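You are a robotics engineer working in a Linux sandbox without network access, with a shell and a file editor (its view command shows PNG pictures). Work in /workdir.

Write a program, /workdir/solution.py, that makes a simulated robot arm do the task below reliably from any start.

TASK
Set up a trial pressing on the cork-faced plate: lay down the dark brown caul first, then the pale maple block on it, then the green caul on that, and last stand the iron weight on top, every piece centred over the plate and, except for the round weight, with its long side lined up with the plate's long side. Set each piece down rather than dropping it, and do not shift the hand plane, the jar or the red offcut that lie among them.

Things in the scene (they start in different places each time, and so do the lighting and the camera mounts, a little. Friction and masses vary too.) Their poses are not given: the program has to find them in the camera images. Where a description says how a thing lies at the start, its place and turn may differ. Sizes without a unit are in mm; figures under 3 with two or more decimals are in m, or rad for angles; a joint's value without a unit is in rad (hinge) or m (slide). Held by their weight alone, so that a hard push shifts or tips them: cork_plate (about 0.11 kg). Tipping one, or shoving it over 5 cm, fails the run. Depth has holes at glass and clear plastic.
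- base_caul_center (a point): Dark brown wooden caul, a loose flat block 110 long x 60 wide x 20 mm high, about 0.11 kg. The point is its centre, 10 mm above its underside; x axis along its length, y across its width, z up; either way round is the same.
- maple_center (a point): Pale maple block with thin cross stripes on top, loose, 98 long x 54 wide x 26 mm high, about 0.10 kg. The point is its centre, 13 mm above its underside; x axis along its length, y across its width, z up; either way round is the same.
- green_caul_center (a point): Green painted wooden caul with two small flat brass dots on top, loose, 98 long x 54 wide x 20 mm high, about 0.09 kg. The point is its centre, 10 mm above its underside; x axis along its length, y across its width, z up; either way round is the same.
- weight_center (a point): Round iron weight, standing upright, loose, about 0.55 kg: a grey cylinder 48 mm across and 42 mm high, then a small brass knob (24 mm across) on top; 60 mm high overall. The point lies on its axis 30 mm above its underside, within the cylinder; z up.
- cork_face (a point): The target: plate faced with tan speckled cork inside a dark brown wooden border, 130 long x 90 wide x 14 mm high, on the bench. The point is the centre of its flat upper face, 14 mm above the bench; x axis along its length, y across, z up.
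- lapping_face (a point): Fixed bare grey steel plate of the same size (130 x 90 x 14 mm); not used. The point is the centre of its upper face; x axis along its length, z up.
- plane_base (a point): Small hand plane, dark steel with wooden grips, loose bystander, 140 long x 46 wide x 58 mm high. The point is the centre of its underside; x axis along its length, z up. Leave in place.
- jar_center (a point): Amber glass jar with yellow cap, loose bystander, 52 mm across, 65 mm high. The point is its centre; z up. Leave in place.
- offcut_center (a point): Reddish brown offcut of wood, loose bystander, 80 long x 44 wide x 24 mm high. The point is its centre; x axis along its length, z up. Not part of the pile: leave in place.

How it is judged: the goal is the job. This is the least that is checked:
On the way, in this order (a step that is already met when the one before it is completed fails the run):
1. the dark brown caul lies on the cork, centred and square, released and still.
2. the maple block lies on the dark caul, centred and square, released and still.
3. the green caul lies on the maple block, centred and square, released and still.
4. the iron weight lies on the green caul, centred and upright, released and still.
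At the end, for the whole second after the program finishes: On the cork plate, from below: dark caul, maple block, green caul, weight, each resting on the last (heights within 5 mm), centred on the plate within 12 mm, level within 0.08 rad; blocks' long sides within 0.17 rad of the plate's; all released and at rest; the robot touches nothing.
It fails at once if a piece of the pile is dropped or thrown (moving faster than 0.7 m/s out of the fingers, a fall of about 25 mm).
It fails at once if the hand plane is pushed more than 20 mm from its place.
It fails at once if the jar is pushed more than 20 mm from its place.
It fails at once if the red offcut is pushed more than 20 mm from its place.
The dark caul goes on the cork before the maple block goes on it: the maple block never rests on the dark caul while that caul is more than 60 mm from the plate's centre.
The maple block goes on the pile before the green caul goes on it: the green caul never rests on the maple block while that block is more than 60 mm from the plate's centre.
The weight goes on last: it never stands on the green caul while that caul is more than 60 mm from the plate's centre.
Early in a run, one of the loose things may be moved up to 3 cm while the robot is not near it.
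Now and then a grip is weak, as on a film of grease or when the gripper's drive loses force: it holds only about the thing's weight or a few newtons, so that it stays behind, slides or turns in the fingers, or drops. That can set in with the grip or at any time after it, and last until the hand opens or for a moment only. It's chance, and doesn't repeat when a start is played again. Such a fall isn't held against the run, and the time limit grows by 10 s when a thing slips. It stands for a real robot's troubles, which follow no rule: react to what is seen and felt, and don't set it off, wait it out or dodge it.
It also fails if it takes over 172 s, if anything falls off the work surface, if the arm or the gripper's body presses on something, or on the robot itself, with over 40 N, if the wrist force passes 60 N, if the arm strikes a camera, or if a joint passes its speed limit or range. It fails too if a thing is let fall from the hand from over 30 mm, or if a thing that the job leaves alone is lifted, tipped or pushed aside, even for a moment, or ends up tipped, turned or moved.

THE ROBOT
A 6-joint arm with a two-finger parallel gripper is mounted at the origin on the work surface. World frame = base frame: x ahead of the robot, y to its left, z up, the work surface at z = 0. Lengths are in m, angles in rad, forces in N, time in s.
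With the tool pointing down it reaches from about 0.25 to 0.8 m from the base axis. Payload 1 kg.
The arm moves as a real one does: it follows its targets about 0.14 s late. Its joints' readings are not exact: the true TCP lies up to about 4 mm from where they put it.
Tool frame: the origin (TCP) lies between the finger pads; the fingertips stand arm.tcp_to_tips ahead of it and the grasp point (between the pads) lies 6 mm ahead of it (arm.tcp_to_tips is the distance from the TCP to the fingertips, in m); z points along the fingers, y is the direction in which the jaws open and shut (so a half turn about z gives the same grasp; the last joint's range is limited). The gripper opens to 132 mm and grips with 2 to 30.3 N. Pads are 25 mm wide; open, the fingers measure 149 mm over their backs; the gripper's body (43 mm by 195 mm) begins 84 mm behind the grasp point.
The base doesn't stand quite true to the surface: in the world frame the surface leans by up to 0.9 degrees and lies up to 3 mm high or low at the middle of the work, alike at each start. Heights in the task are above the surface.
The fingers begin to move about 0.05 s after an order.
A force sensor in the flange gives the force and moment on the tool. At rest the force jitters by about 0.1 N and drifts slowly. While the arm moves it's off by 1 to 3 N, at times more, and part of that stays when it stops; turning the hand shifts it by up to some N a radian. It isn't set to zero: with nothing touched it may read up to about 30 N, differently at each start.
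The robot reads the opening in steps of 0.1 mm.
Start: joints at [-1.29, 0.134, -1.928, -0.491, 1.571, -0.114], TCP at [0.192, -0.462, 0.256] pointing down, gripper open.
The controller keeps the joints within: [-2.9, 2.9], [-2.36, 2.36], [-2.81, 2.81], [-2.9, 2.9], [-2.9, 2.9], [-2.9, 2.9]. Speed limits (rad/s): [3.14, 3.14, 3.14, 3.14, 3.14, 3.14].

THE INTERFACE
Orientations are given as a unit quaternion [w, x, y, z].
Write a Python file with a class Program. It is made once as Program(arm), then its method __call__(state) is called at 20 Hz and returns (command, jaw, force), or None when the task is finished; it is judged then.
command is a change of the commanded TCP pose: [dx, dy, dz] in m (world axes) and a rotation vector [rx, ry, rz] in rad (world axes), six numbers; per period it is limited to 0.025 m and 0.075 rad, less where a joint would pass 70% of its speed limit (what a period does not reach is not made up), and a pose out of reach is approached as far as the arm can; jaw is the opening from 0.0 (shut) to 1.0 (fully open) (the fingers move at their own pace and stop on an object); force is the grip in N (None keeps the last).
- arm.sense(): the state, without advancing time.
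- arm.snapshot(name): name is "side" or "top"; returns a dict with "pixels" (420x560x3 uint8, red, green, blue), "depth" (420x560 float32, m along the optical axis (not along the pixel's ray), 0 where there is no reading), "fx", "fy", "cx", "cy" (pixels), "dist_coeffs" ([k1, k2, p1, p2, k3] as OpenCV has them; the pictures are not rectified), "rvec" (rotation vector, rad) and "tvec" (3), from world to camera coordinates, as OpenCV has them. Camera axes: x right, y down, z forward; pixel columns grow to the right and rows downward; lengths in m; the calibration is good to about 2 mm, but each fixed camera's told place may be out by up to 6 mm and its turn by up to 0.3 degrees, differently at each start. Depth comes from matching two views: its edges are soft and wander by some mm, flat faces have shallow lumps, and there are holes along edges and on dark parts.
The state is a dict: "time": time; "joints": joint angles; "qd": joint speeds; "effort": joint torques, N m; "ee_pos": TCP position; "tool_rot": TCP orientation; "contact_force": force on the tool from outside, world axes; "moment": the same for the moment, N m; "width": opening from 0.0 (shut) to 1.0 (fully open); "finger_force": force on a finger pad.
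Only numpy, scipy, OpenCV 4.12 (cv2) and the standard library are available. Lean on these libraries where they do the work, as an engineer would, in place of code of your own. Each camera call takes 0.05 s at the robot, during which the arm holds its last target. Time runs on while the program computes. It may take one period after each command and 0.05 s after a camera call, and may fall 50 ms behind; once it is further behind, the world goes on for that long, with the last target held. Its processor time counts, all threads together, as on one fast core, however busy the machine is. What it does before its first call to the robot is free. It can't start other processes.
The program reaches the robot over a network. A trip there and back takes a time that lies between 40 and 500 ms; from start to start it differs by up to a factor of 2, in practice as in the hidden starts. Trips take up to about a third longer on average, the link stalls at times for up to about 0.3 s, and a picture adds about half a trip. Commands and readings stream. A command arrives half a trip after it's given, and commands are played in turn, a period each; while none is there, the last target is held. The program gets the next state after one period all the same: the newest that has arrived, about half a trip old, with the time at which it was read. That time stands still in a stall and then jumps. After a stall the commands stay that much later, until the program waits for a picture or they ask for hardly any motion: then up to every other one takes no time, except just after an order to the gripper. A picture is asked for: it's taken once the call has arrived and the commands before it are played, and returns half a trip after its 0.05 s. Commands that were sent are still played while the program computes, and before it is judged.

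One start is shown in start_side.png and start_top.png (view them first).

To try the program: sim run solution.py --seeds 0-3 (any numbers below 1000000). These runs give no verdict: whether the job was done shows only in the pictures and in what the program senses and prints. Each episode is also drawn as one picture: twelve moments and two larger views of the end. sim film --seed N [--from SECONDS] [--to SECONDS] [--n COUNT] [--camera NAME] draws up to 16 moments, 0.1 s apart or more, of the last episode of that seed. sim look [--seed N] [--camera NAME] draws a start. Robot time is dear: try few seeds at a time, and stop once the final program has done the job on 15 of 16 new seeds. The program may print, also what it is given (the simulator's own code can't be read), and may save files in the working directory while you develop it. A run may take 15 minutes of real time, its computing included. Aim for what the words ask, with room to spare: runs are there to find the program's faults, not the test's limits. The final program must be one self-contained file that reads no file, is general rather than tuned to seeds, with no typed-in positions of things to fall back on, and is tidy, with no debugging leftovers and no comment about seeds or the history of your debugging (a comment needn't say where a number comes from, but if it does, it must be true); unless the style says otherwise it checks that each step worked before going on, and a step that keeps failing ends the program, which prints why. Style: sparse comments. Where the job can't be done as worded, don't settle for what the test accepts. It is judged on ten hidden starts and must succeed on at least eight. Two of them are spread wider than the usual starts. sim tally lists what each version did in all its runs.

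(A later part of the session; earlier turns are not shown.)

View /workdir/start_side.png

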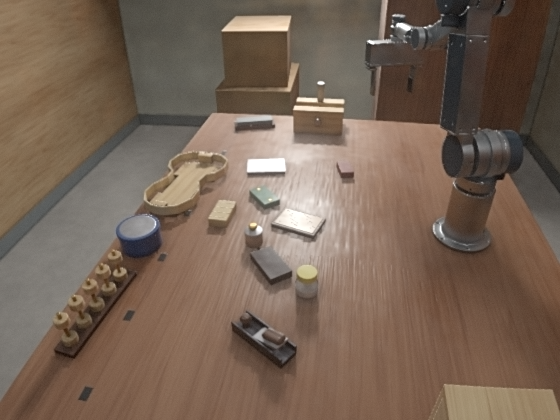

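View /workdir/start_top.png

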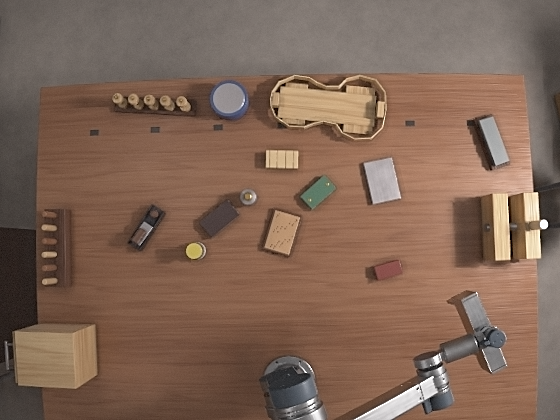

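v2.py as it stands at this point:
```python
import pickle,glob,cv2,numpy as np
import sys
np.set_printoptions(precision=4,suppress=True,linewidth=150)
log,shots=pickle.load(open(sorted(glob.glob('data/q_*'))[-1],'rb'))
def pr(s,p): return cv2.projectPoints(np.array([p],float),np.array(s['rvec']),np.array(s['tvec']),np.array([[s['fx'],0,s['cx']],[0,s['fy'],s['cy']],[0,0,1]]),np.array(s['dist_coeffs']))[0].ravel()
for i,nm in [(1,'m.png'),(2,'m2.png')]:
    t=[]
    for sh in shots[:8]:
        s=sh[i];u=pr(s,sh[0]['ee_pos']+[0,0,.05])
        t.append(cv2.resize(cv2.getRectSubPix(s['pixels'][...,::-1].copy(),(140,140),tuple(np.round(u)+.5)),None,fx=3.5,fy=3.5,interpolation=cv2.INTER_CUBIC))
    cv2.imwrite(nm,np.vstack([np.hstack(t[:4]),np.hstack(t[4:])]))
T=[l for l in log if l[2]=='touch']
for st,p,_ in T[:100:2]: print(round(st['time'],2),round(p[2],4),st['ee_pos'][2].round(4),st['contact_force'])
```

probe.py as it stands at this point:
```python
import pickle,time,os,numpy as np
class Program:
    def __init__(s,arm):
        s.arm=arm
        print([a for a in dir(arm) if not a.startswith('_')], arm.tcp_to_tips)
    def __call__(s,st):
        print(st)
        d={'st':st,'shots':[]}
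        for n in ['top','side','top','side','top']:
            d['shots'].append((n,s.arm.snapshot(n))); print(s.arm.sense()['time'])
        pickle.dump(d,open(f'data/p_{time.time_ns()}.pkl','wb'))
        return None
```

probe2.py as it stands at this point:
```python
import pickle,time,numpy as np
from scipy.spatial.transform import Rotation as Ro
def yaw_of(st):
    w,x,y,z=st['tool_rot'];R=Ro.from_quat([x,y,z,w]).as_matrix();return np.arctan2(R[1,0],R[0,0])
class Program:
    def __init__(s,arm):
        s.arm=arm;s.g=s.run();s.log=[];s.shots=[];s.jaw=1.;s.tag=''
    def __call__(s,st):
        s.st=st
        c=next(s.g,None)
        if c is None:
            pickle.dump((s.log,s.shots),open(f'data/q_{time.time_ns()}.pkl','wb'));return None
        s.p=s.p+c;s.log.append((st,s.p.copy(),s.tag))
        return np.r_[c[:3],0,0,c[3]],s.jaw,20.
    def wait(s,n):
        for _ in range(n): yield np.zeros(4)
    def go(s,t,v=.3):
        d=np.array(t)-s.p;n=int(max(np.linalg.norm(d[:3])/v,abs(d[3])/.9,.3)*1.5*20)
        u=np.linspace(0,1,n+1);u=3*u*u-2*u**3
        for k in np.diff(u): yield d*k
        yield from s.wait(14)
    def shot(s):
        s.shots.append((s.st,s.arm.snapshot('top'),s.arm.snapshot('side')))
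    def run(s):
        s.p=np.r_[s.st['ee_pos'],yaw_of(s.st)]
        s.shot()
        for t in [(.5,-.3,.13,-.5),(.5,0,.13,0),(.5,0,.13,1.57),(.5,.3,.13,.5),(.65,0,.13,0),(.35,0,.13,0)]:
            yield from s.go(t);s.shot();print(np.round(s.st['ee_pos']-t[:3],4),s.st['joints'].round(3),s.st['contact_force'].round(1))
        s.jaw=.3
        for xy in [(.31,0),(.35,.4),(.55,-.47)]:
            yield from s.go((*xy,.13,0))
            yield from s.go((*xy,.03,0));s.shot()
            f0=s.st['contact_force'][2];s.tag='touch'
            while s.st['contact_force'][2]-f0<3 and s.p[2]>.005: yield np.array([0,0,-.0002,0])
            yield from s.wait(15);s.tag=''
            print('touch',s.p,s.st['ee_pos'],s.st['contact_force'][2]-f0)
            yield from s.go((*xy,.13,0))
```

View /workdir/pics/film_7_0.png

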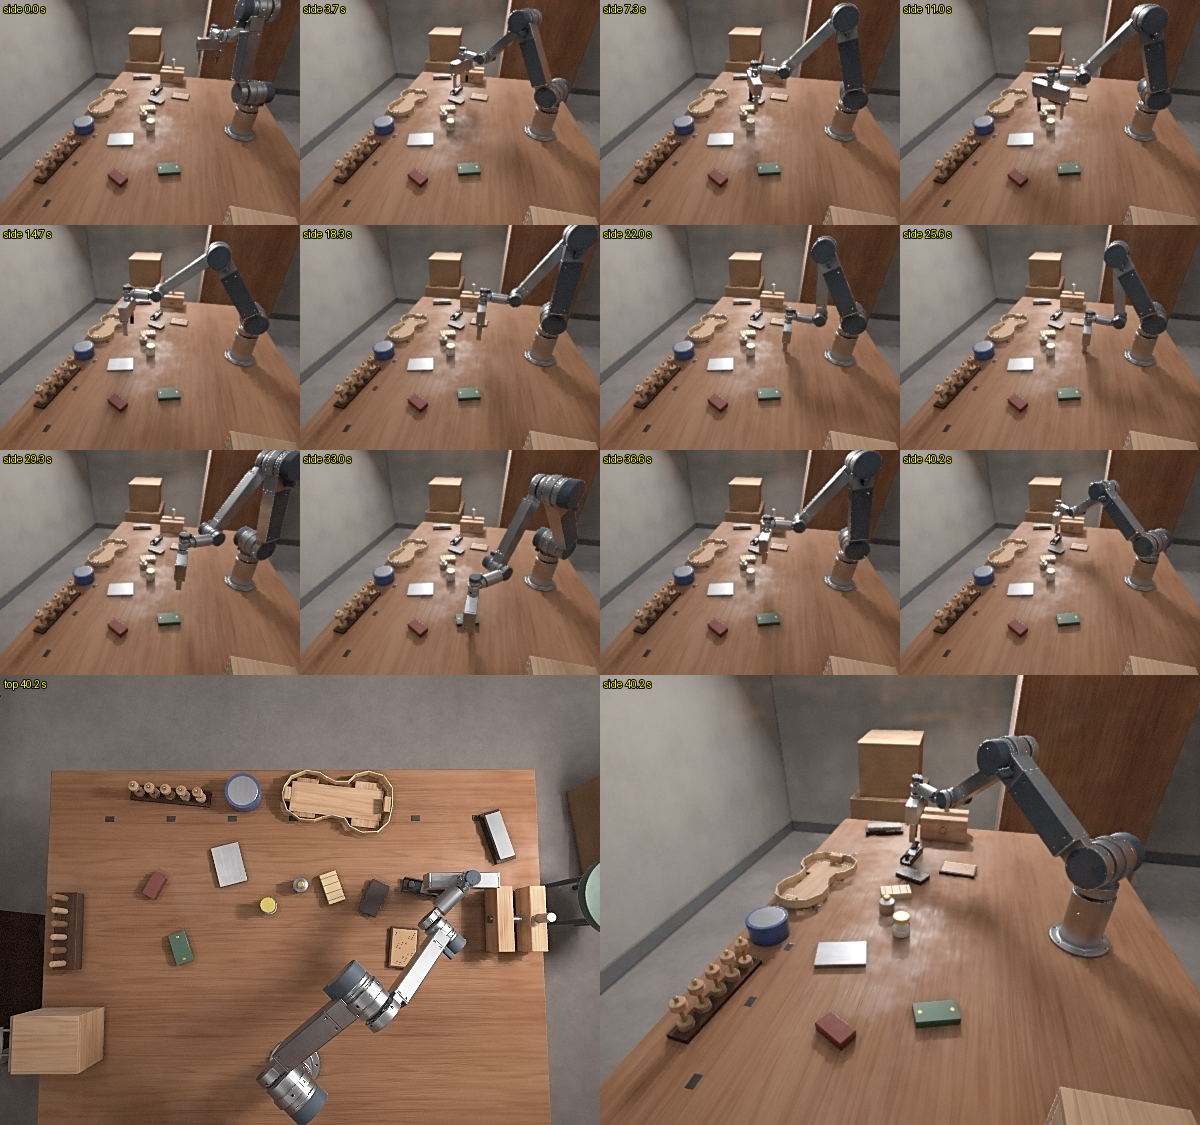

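```bash
cd /workdir; sed -i 's/\[(.31,0),(.35,.4),(.55,-.47)\]/[(.3,0),(.65,.35),(.26,-.33)]/; s/yield from s.go((\*xy,.03,0))/yield from s.go((*xy,.025,0))/; s/-.0002,0\]/-.00015,0]/' probe2.py; time sim run probe2.py --seeds 2; python3 v2.py
```

View /workdir/m.png

View /workdir/m2.png

```text
seed 2: ran (50.15 s)
  peaks (forces smoothed over 0.04 s; joint_speed as a share of its limit): {'wrist_N': 39.33, 'joint_speed': 0.65}
  printed:
    [-0.0001 -0.0008  0.001 ] [-0.639  0.544 -1.802 -0.775  1.571 -0.138] [ -0.7  -3.9 -20.8]
    [ 0.0002 -0.001   0.0009] [-0.116  0.377 -2.089 -0.896  1.571 -0.115] [ -1.3  -4.  -20.2]
    [ 0.0002 -0.0005  0.0009] [-0.115  0.377 -2.089 -0.896  1.571 -1.685] [ -2.4  -4.  -20.8]
    [ 0.0002 -0.0009  0.001 ] [ 0.441  0.542 -1.804 -0.776  1.571 -0.058] [ -1.3  -3.3 -20.4]
    [ 0.0001 -0.0001  0.001 ] [-0.088  0.684 -1.545 -0.658  1.571 -0.088] [ -1.   -2.4 -20.4]
    [ 0.0004 -0.0006  0.0009] [-0.164  0.051 -2.548 -1.028  1.571 -0.164] [ -0.3  -3.7 -21. ]
    touch [3.00000000e-01 1.89911355e-65 1.28500000e-02 0.00000000e+00] [ 0.30031603 -0.00048782  0.0164485 ] 28.34238472672263
    touch [0.65    0.35    0.01645 0.     ] [0.65050262 0.34944622 0.01785443] 9.396430272977627
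    touch [ 0.26    -0.33     0.01375  0.     ] [ 0.26026047 -0.3307541   0.01520134] 31.396847046443554
seed 2 drawn, picture: /workdir/pics/film_8_2.png
1 run
20.49 0.0248 0.0285 [ -0.5523  -3.1772 -20.6438]
21.07 0.0245 0.0278 [ -0.573   -2.9499 -20.4883]
21.18 0.0242 0.0278 [ -1.16    -3.0667 -20.1925]
21.27 0.0239 0.0276 [ -1.1862  -2.9306 -20.4709]
21.38 0.0236 0.0273 [ -0.7308  -2.8907 -20.7718]
21.48 0.0233 0.027 [ -0.8409  -3.2249 -20.3572]
21.57 0.023 0.0267 [ -1.0819  -3.5159 -20.5997]
21.67 0.0227 0.0265 [ -1.048   -3.4229 -19.482 ]
21.77 0.0224 0.0261 [ -0.8969  -3.5838 -20.0561]
21.88 0.0221 0.0259 [ -0.2314  -4.365  -20.0036]
21.98 0.0218 0.0255 [ -0.3386  -4.4097 -20.3364]
22.07 0.0215 0.0253 [  0.0683  -4.5845 -20.7434]
22.18 0.0212 0.0249 [ -0.1941  -3.7318 -19.7839]
22.27 0.0209 0.0247 [ -0.5408  -3.6816 -19.3649]
22.38 0.0206 0.0244 [ -0.3491  -4.0824 -20.111 ]
22.48 0.0203 0.0241 [ -0.8994  -4.3707 -20.1146]
22.57 0.02 0.0237 [ -0.7727  -4.7027 -20.4454]
22.68 0.0197 0.0235 [ -0.6931  -4.5799 -20.5207]
22.77 0.0194 0.0232 [ -0.8494  -4.5801 -19.8595]
22.88 0.0191 0.0228 [ -0.9457  -3.5157 -20.2302]
22.98 0.0188 0.0226 [ -0.6951  -3.6744 -19.5025]
23.07 0.0185 0.0223 [ -1.0687  -3.4821 -19.6284]
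23.18 0.0182 0.0219 [ -1.0122  -3.5547 -19.7148]
23.27 0.0179 0.0216 [ -1.2385  -3.6127 -19.6403]
23.38 0.0176 0.0213 [ -1.0836  -3.1846 -19.6097]
23.48 0.0173 0.0211 [ -1.4431  -3.8633 -19.4043]
23.58 0.017 0.0207 [ -1.1489  -3.9841 -19.4352]
23.68 0.0167 0.0205 [ -1.0064  -3.1599 -19.5007]
23.77 0.0164 0.0202 [ -1.1627  -3.6114 -19.4434]
23.88 0.0161 0.0199 [ -1.0503  -4.1006 -18.8946]
23.98 0.0158 0.0196 [ -1.0146  -3.5563 -19.4176]
24.07 0.0155 0.0192 [ -0.5938  -3.4705 -19.102 ]
24.18 0.0152 0.019 [ -0.029   -3.2841 -19.4156]
24.24 0.0149 0.0188 [ -0.2608  -3.0305 -19.3403]
24.38 0.0146 0.0184 [ -0.1861  -3.9493 -19.6799]
24.48 0.0143 0.0181 [ -0.3984  -3.861  -19.6771]
24.57 0.014 0.0178 [ -0.2956  -3.9743 -19.4591]
24.68 0.0137 0.0175 [ -0.3044  -4.355  -19.4763]
24.77 0.0134 0.0172 [ -0.9703  -3.8536 -19.7998]
24.88 0.0131 0.0169 [ -0.3872  -4.2479 -19.1722]
24.98 0.0128 0.0166 [ -0.4772  -4.2616 -19.3685]
25.07 0.0128 0.0165 [-6.3323 -3.9885 -9.1919]
25.18 0.0128 0.0165 [-11.1941  -3.7358  -1.4241]
25.27 0.0128 0.0165 [-15.5056  -3.3514   6.1322]
25.38 0.0128 0.0164 [-16.6242  -3.0783   7.2196]
25.48 0.0128 0.0164 [-17.2388  -3.3335   7.9365]
25.57 0.0128 0.0164 [-16.9031  -3.3205   7.7066]
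25.68 0.0128 0.0164 [-16.8551  -3.1996   7.7751]
31.38 0.0249 0.0265 [ -0.3414  -3.42   -20.0972]
31.94 0.0246 0.0253 [ -1.3204  -3.1109 -19.9914]

real	0m28.165s
user	0m0.026s
sys	0m0.008s
```

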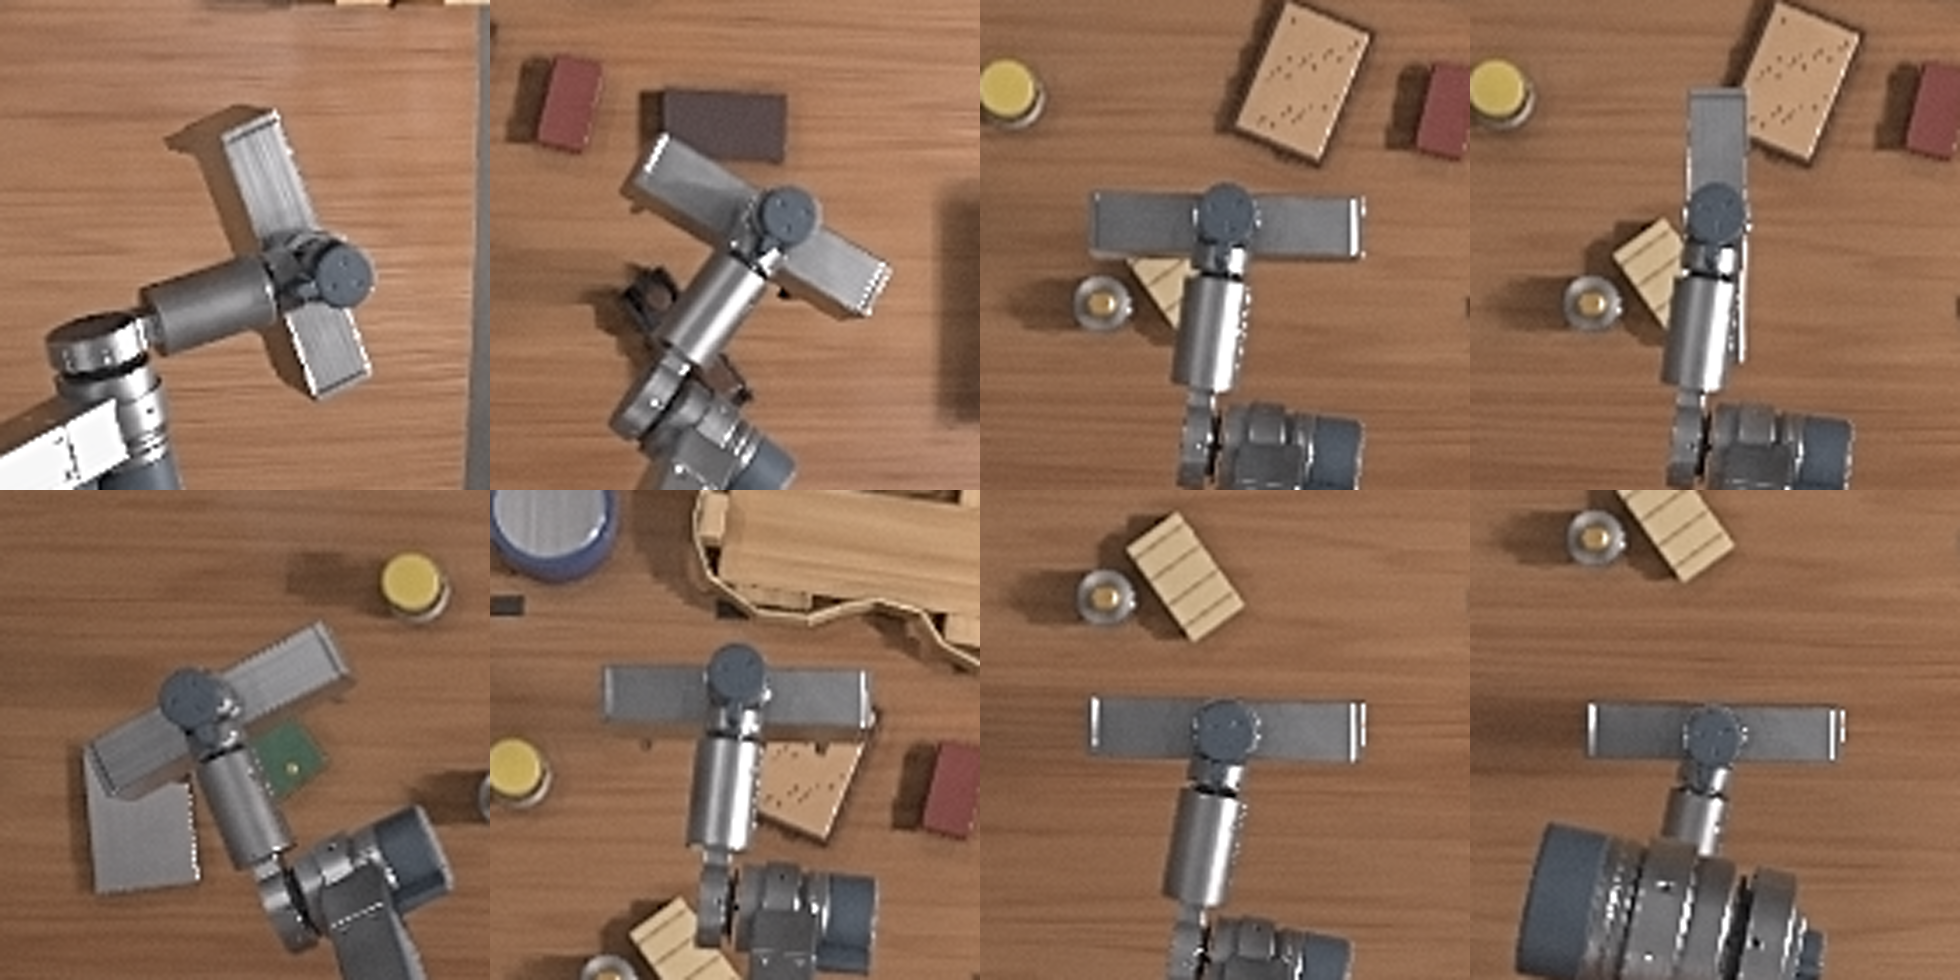

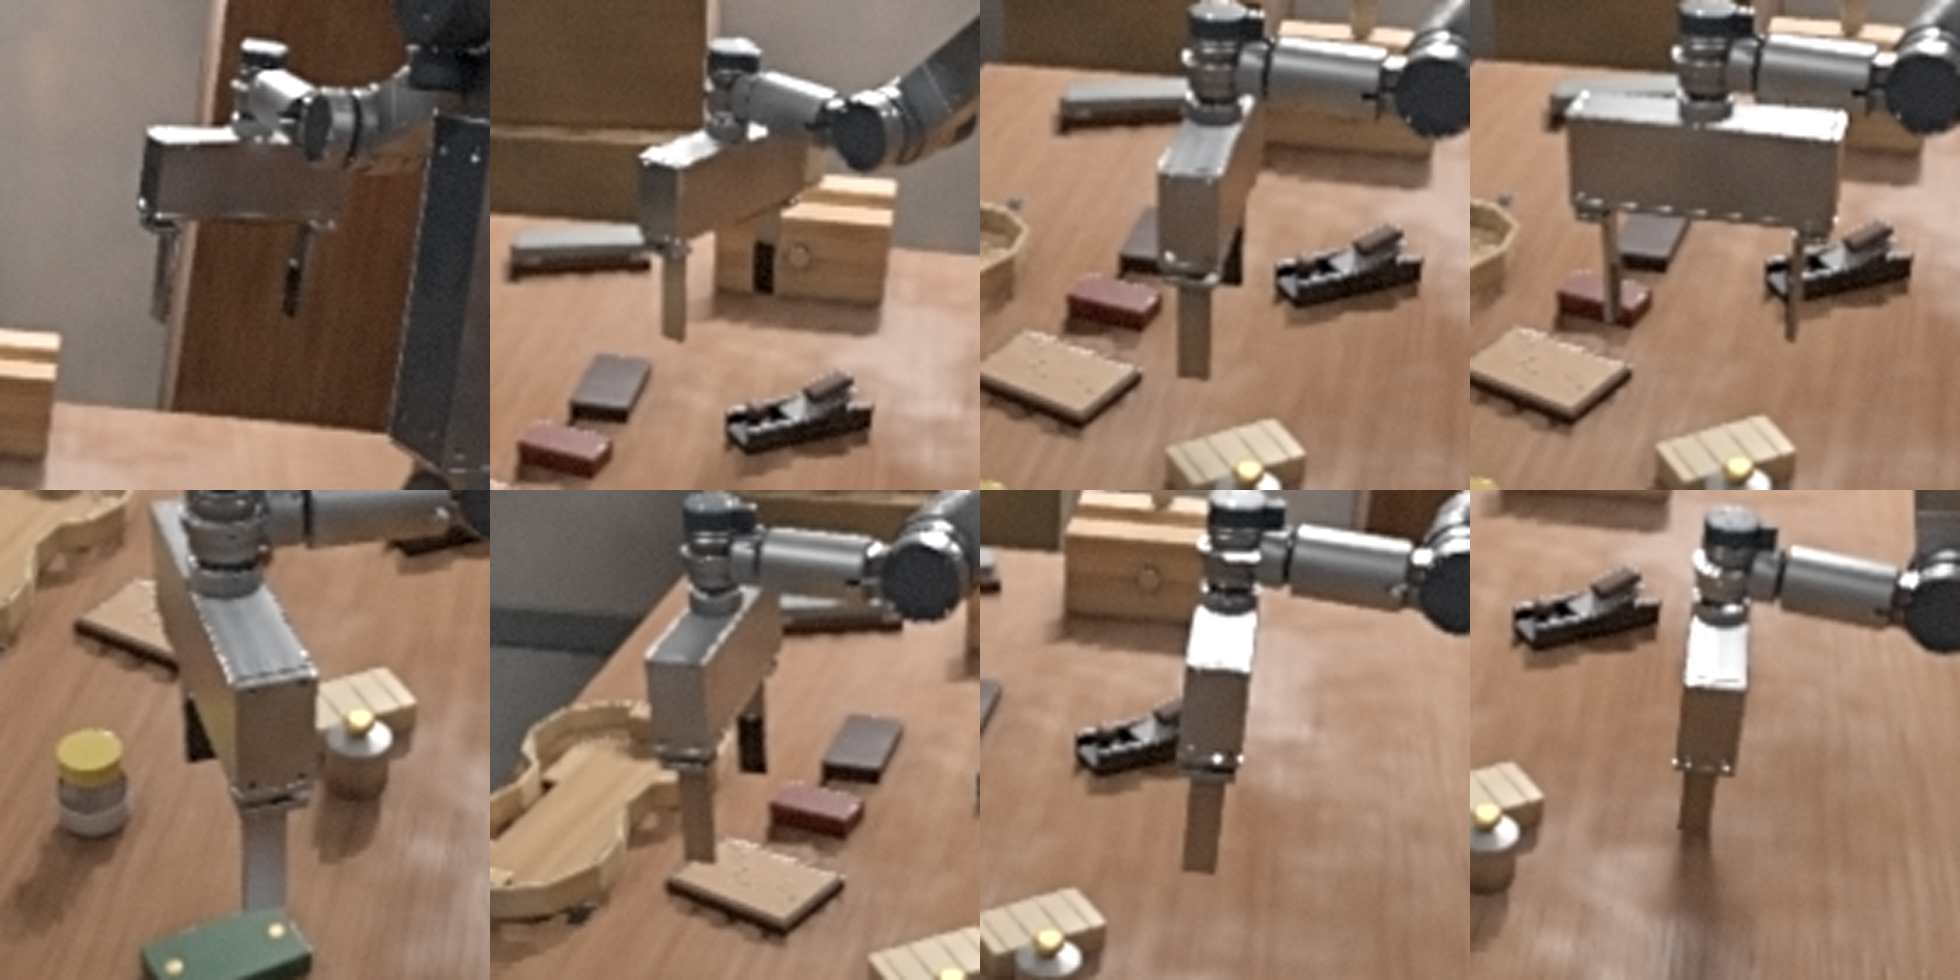

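```bash
cd /workdir; cat > probe.py <<'E'
import pickle,time
class Program:
    def __init__(s,arm): s.arm=arm
    def __call__(s,st):
        d={'st':st,'shots':[(n,s.arm.snapshot(n)) for n in ['top','side','top']]}
        pickle.dump(d,open(f'data/p_{time.time_ns()}.pkl','wb'))
E
sim run probe.py --seeds 10-33 | tail -1
cat > v3.py <<'E'
import pickle,glob,cv2,numpy as np
np.set_printoptions(precision=4,suppress=True,linewidth=150)
log,shots=pickle.load(open(sorted(glob.glob('data/q_*'))[-1],'rb'))
for st,p,_ in log[:130:3]: print(round(st['time'],2),p[:3],st['ee_pos'],st['contact_force'].round(1))
for st,p,_ in log[330::12]: print(round(st['time'],2),p[:3],(st['ee_pos']-p[:3])*1000,st['joints'][1:4],st['contact_force'].round(1))
t=np.array([l[0]['time'] for l in log]);print(np.unique(np.diff(t).round(2),return_counts=True))
ims=[pickle.load(open(f,'rb'))['shots'][0][1]['pixels'][100:310,70:500,::-1] for f in sorted(glob.glob('data/p_*'))[6:]]
cv2.imwrite('m.png',np.vstack([np.hstack(ims[i:i+4]) for i in range(0,24,4)]))
E
python3 v3.py
```

View /workdir/m.png

```text
24 run
0.0 [ 0.1928 -0.4606  0.2543] [ 0.1921 -0.461   0.2546] [ -0.6  -5.  -20.4]
0.53 [ 0.2027 -0.4555  0.2503] [ 0.1921 -0.461   0.2546] [ -0.4  -5.1 -20.2]
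0.68 [ 0.2225 -0.4451  0.2423] [ 0.193  -0.4609  0.2548] [ -0.7  -4.8 -20.4]
0.83 [ 0.2502 -0.4306  0.2311] [ 0.2034 -0.4565  0.2535] [ -2.   -6.6 -19.5]
0.98 [ 0.2836 -0.4132  0.2176] [ 0.2231 -0.4458  0.2454] [ -1.2  -5.4 -19. ]
1.13 [ 0.3205 -0.3939  0.2026] [ 0.2499 -0.432   0.2342] [ -0.7  -6.8 -19.2]
1.28 [ 0.3589 -0.3738  0.1871] [ 0.2827 -0.4149  0.221 ] [ -0.9  -7.3 -20.2]
1.43 [ 0.3965 -0.3541  0.1719] [ 0.319  -0.3955  0.2058] [ -0.1  -6.  -21.5]
1.58 [ 0.4313 -0.3359  0.1578] [ 0.3555 -0.3735  0.1878] [ -1.1  -3.9 -20.7]
1.73 [ 0.4611 -0.3203  0.1457] [ 0.3929 -0.3541  0.1729] [ -1.   -4.5 -20.7]
1.88 [ 0.4838 -0.3085  0.1365] [ 0.4275 -0.3358  0.1588] [ -0.5  -4.3 -19.3]
2.03 [ 0.4973 -0.3014  0.1311] [ 0.4573 -0.32    0.1467] [ -0.3  -3.7 -20.9]
2.18 [ 0.5  -0.3   0.13] [ 0.4804 -0.3081  0.1375] [ -0.1  -2.5 -20.4]
2.33 [ 0.5  -0.3   0.13] [ 0.4949 -0.302   0.1325] [  0.   -4.1 -20.5]
2.48 [ 0.5  -0.3   0.13] [ 0.499  -0.3006  0.131 ] [ -0.7  -4.2 -21.5]
2.63 [ 0.5  -0.3   0.13] [ 0.4996 -0.3008  0.1312] [ -0.4  -4.5 -20.9]
2.78 [ 0.5  -0.3   0.13] [ 0.4998 -0.301   0.1311] [ -0.2  -4.4 -20.7]
3.39 [ 0.5    -0.2962  0.13  ] [ 0.5002 -0.3005  0.1309] [ -0.2  -4.7 -20.8]
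3.54 [ 0.5    -0.2778  0.13  ] [ 0.5002 -0.3005  0.1309] [ -0.3  -4.8 -20.9]
3.69 [ 0.5    -0.2474  0.13  ] [ 0.5019 -0.2969  0.1307] [ -0.2  -5.4 -19.7]
3.84 [ 0.5    -0.2086  0.13  ] [ 0.5006 -0.2782  0.1292] [ -0.8  -4.6 -19.3]
4.0 [ 0.5   -0.165  0.13 ] [ 0.5007 -0.2463  0.1303] [  0.8  -3.7 -20.6]
4.14 [ 0.5    -0.1202  0.13  ] [ 0.5009 -0.2101  0.1305] [ -1.4  -4.8 -20.4]
4.29 [ 0.5    -0.0778  0.13  ] [ 0.5009 -0.1671  0.1305] [ -0.3  -3.5 -21.2]
4.44 [ 0.5    -0.0414  0.13  ] [ 0.5008 -0.1227  0.1306] [ -0.1  -4.  -20.4]
4.59 [ 0.5    -0.0146  0.13  ] [ 0.5007 -0.0804  0.1306] [ -0.5  -3.9 -20.6]
4.74 [ 0.5   -0.001  0.13 ] [ 0.5005 -0.0439  0.1306] [ -0.1  -3.9 -20. ]
4.89 [0.5  0.   0.13] [ 0.5003 -0.0168  0.1306] [ -0.8  -4.1 -20.6]
5.04 [0.5  0.   0.13] [ 0.5002 -0.0031  0.1307] [ -1.7  -3.7 -20.8]
5.19 [0.5  0.   0.13] [ 0.5002 -0.001   0.1308] [ -0.4  -4.1 -20.4]
5.34 [0.5  0.   0.13] [ 0.5002 -0.001   0.1309] [ -1.   -4.2 -20.1]
5.49 [0.5  0.   0.13] [ 0.5002 -0.001   0.1309] [ -0.8  -3.8 -20.1]
6.09 [0.5  0.   0.13] [ 0.5002 -0.0005  0.1309] [ -1.   -3.8 -19.6]
6.24 [0.5  0.   0.13] [ 0.5002 -0.0005  0.1309] [ -1.   -4.1 -19.7]
6.39 [0.5  0.   0.13] [ 0.5002 -0.0005  0.1309] [ -0.8  -3.8 -21. ]
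6.54 [0.5  0.   0.13] [ 0.5002 -0.0005  0.1309] [  0.   -4.  -20.1]
6.68 [0.5  0.   0.13] [ 0.5002 -0.0005  0.1309] [ -0.8  -3.8 -21.5]
6.84 [0.5  0.   0.13] [ 0.5002 -0.0005  0.1309] [ -0.3  -3.5 -20.3]
6.99 [0.5  0.   0.13] [ 0.5002 -0.0005  0.1309] [ -1.   -4.1 -19.9]
7.14 [0.5  0.   0.13] [ 0.5002 -0.0005  0.1309] [  0.4  -2.6 -19.9]
7.29 [0.5  0.   0.13] [ 0.5002 -0.0005  0.1309] [ -1.8  -4.1 -20.2]
7.43 [0.5  0.   0.13] [ 0.5002 -0.0005  0.1309] [ -1.5  -3.9 -19.9]
7.59 [0.5  0.   0.13] [ 0.5002 -0.0005  0.1309] [ -1.   -3.4 -19.5]
7.74 [0.5  0.   0.13] [ 0.5002 -0.0005  0.1309] [ -1.9  -3.4 -20.5]
19.64 [0.3    0.     0.0359] [ 3.176  -1.0889 90.7451] [-0.0584 -2.6975 -1.0848] [ -0.4  -4.1 -19.7]
20.24 [0.3   0.    0.025] [-0.2909 -0.5847  3.88  ] [ 0.5868 -2.745  -1.7604] [ -0.6  -3.3 -20.9]
21.32 [0.3    0.     0.0238] [ 0.2484 -0.6883  3.6895] [ 0.597  -2.7432 -1.7696] [ -0.8  -3.1 -20.5]
21.93 [0.3   0.    0.022] [ 0.2485 -0.6878  3.6997] [ 0.6093 -2.7421 -1.7807] [ -0.5  -4.  -20.3]
22.52 [0.3    0.     0.0202] [ 0.2441 -0.6893  3.7012] [ 0.6218 -2.7411 -1.7921] [ -0.9  -4.4 -20.4]
23.12 [0.3    0.     0.0184] [ 0.2473 -0.6887  3.6999] [ 0.6341 -2.7399 -1.8034] [ -1.4  -3.8 -19. ]
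23.73 [0.3    0.     0.0166] [ 0.2414 -0.6853  3.6987] [ 0.6465 -2.7388 -1.8145] [ -1.6  -3.9 -19.8]
24.32 [0.3    0.     0.0148] [ 0.2487 -0.5855  3.6995] [ 0.6587 -2.7375 -1.8255] [ -0.6  -3.3 -19.6]
24.93 [0.3   0.    0.013] [ 0.2419 -0.4879  3.7246] [ 0.6707 -2.7362 -1.8362] [ -0.4  -4.1 -19.5]
25.52 [0.3    0.     0.0128] [ 0.3094 -0.4847  3.5956] [ 0.676  -2.737  -1.8448] [-16.8  -3.    7.9]
26.12 [0.3    0.     0.1086] [ -0.5084  -0.3537 -85.4357] [ 0.6112 -2.7368 -1.765 ] [ -1.4  -4.  -21.7]
26.73 [ 0.3  -0.    0.13] [ 0.4066 -0.5216 -1.3696] [-0.0824 -2.6893 -1.0355] [ -1.3  -4.1 -21. ]
27.32 [0.3194 0.0194 0.13  ] [-18.1604 -19.3927   0.6324] [-0.0901 -2.6857 -1.0262] [ -1.5  -3.7 -21. ]
27.93 [0.4171 0.1171 0.13  ] [-57.0683 -59.1979   1.3415] [ 0.0853 -2.5091 -1.0272] [ -1.5  -3.3 -21.3]
28.52 [0.543 0.243 0.13 ] [-65.395  -66.9989   1.3459] [ 0.3938 -2.0625 -0.8893] [  0.1  -2.6 -20.6]
29.12 [0.6355 0.3355 0.13  ] [-48.7842 -49.199    0.9589] [ 0.6894 -1.5357 -0.6571] [ -0.9  -4.2 -21.5]
29.73 [0.65 0.35 0.13] [-1.27   -0.8222  0.5292] [ 0.8917 -1.1491 -0.4731] [ -1.   -2.9 -19.7]
30.32 [0.65  0.35  0.093] [ 0.0001  0.0479 37.2551] [ 0.8971 -1.1378 -0.4643] [ -1.1  -4.1 -20. ]
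30.93 [0.65  0.35  0.025] [0.0433 0.0643 3.6954] [ 1.0605 -1.1589 -0.6449] [ -1.1  -4.5 -20.9]
31.99 [0.65   0.35   0.0244] [ 0.3419 -0.4689  0.8825] [ 1.0661 -1.1619 -0.6573] [ -1.   -3.2 -20.6]
32.59 [0.65   0.35   0.0226] [ 0.2811 -0.6727  1.0157] [ 1.0688 -1.1619 -0.6597] [ -1.9  -4.  -20. ]
33.19 [0.65   0.35   0.0208] [ 0.1109 -0.7539  0.8542] [ 1.0721 -1.1619 -0.6625] [ -1.1  -3.7 -20.2]
33.79 [0.65  0.35  0.019] [-0.0751 -0.8342  0.6479] [ 1.0754 -1.1619 -0.6653] [ -0.8  -3.4 -19.5]
34.39 [0.65   0.35   0.0172] [ 0.3093 -0.6574  1.0951] [ 1.0787 -1.1603 -0.6681] [ -0.4  -3.5 -20.8]
34.99 [0.65   0.35   0.0164] [ 0.4868 -0.5609  1.4213] [ 1.0799 -1.1599 -0.6696] [ -7.6  -7.  -13.3]
35.59 [0.65   0.35   0.0506] [  0.4994  -0.5463 -32.7177] [ 1.0799 -1.1599 -0.6697] [ -9.6  -8.5 -10.8]
36.19 [0.65 0.35 0.13] [  1.3459  -0.2033 -12.5662] [ 0.9172 -1.143  -0.4917] [ -0.2  -3.  -19.4]
36.79 [0.6483 0.3471 0.13  ] [ 1.7855  2.183  -0.6142] [ 0.898  -1.1383 -0.4643] [ -0.   -3.2 -21. ]
37.39 [0.6123 0.2842 0.13  ] [25.5707 43.1728  0.8555] [ 0.8403 -1.2468 -0.517 ] [ -0.9  -1.3 -20.3]
37.99 [0.5422 0.162  0.13  ] [ 59.3404 100.6483   1.5098] [ 0.6959 -1.5222 -0.6512] [ -0.6  -2.6 -19.7]
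38.59 [0.455 0.01  0.13 ] [ 74.8649 127.5378   0.9644] [ 0.4712 -1.9309 -0.8328] [  0.2  -2.1 -19.6]
39.19 [ 0.3678 -0.142   0.13  ] [ 74.0637 125.2461   1.0627] [ 0.2593 -2.2752 -0.9654] [ -1.   -2.7 -20.7]
39.79 [ 0.2977 -0.2642  0.13  ] [58.7944 98.402   1.0656] [ 0.1534 -2.4244 -1.0089] [ -0.6  -2.8 -19.5]
40.38 [ 0.2617 -0.3271  0.13  ] [28.6658 49.266   2.2673] [ 0.1691 -2.4007 -1.0054] [ -0.4  -2.9 -21.6]
40.99 [ 0.26 -0.33  0.13] [0.9915 0.6094 0.42  ] [ 0.2149 -2.3426 -0.9874] [ -0.1  -3.1 -20.3]
41.59 [ 0.26   -0.33    0.0477] [ 1.9425 -3.0627 78.982 ] [ 0.2351 -2.3409 -1.0134] [ -0.7  -3.5 -19.6]
42.19 [ 0.26  -0.33   0.025] [ 1.4293 -2.2037  1.4912] [ 0.5969 -2.3677 -1.3961] [ -0.6  -3.5 -20.6]
43.24 [ 0.26  -0.33   0.024] [ 0.2329 -0.7129  1.1171] [ 0.6002 -2.3721 -1.4016] [ -1.2  -4.  -20.2]
43.8 [ 0.26   -0.33    0.0221] [ 0.0751 -0.4464  1.1552] [ 0.6065 -2.3721 -1.4073] [ -0.3  -3.3 -19.6]
44.44 [ 0.26   -0.33    0.0203] [-0.0656 -0.2072  1.3188] [ 0.6125 -2.3721 -1.4127] [ -1.1  -4.  -20.1]
45.04 [ 0.26   -0.33    0.0185] [ 0.0211 -0.3521  1.3899] [ 0.6195 -2.3711 -1.4191] [ -1.2  -3.5 -19.8]
45.64 [ 0.26   -0.33    0.0167] [ 0.2137 -0.6892  1.5436] [ 0.6266 -2.3696 -1.4254] [ -0.5  -3.9 -20.1]
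46.24 [ 0.26   -0.33    0.0149] [ 0.2232 -0.7011  1.5508] [ 0.6336 -2.3689 -1.4317] [ -0.3  -4.  -20.7]
46.83 [ 0.26   -0.33    0.0137] [ 0.2398 -0.7267  1.4906] [ 0.639  -2.3687 -1.4379] [-7.   6.9 -3.6]
47.43 [ 0.26   -0.33    0.0165] [ 0.2605 -0.7541 -1.2562] [ 0.6397 -2.3691 -1.4399] [-12.8  15.8  11.5]
48.04 [ 0.26 -0.33  0.13] [  0.3065  -0.835  -50.7645] [ 0.3916 -2.3673 -1.1819] [ -0.5  -3.9 -20.7]
48.64 [ 0.26 -0.33  0.13] [-0.0445 -0.2482 -1.2004] [ 0.2199 -2.3413 -0.9875] [ -0.9  -3.9 -20.9]
(array([0.  , 0.01, 0.02, 0.03, 0.04, 0.05, 0.06, 0.07, 0.08, 0.12, 0.17, 0.18, 0.19, 0.25, 0.43, 0.5 , 0.51, 0.52, 0.53]), array([ 13,   1,   2,   5,  72, 699,  70,   2,   1,   3,   1,   1,   1,   1,   1,   3,   3,   1,   2]))
```

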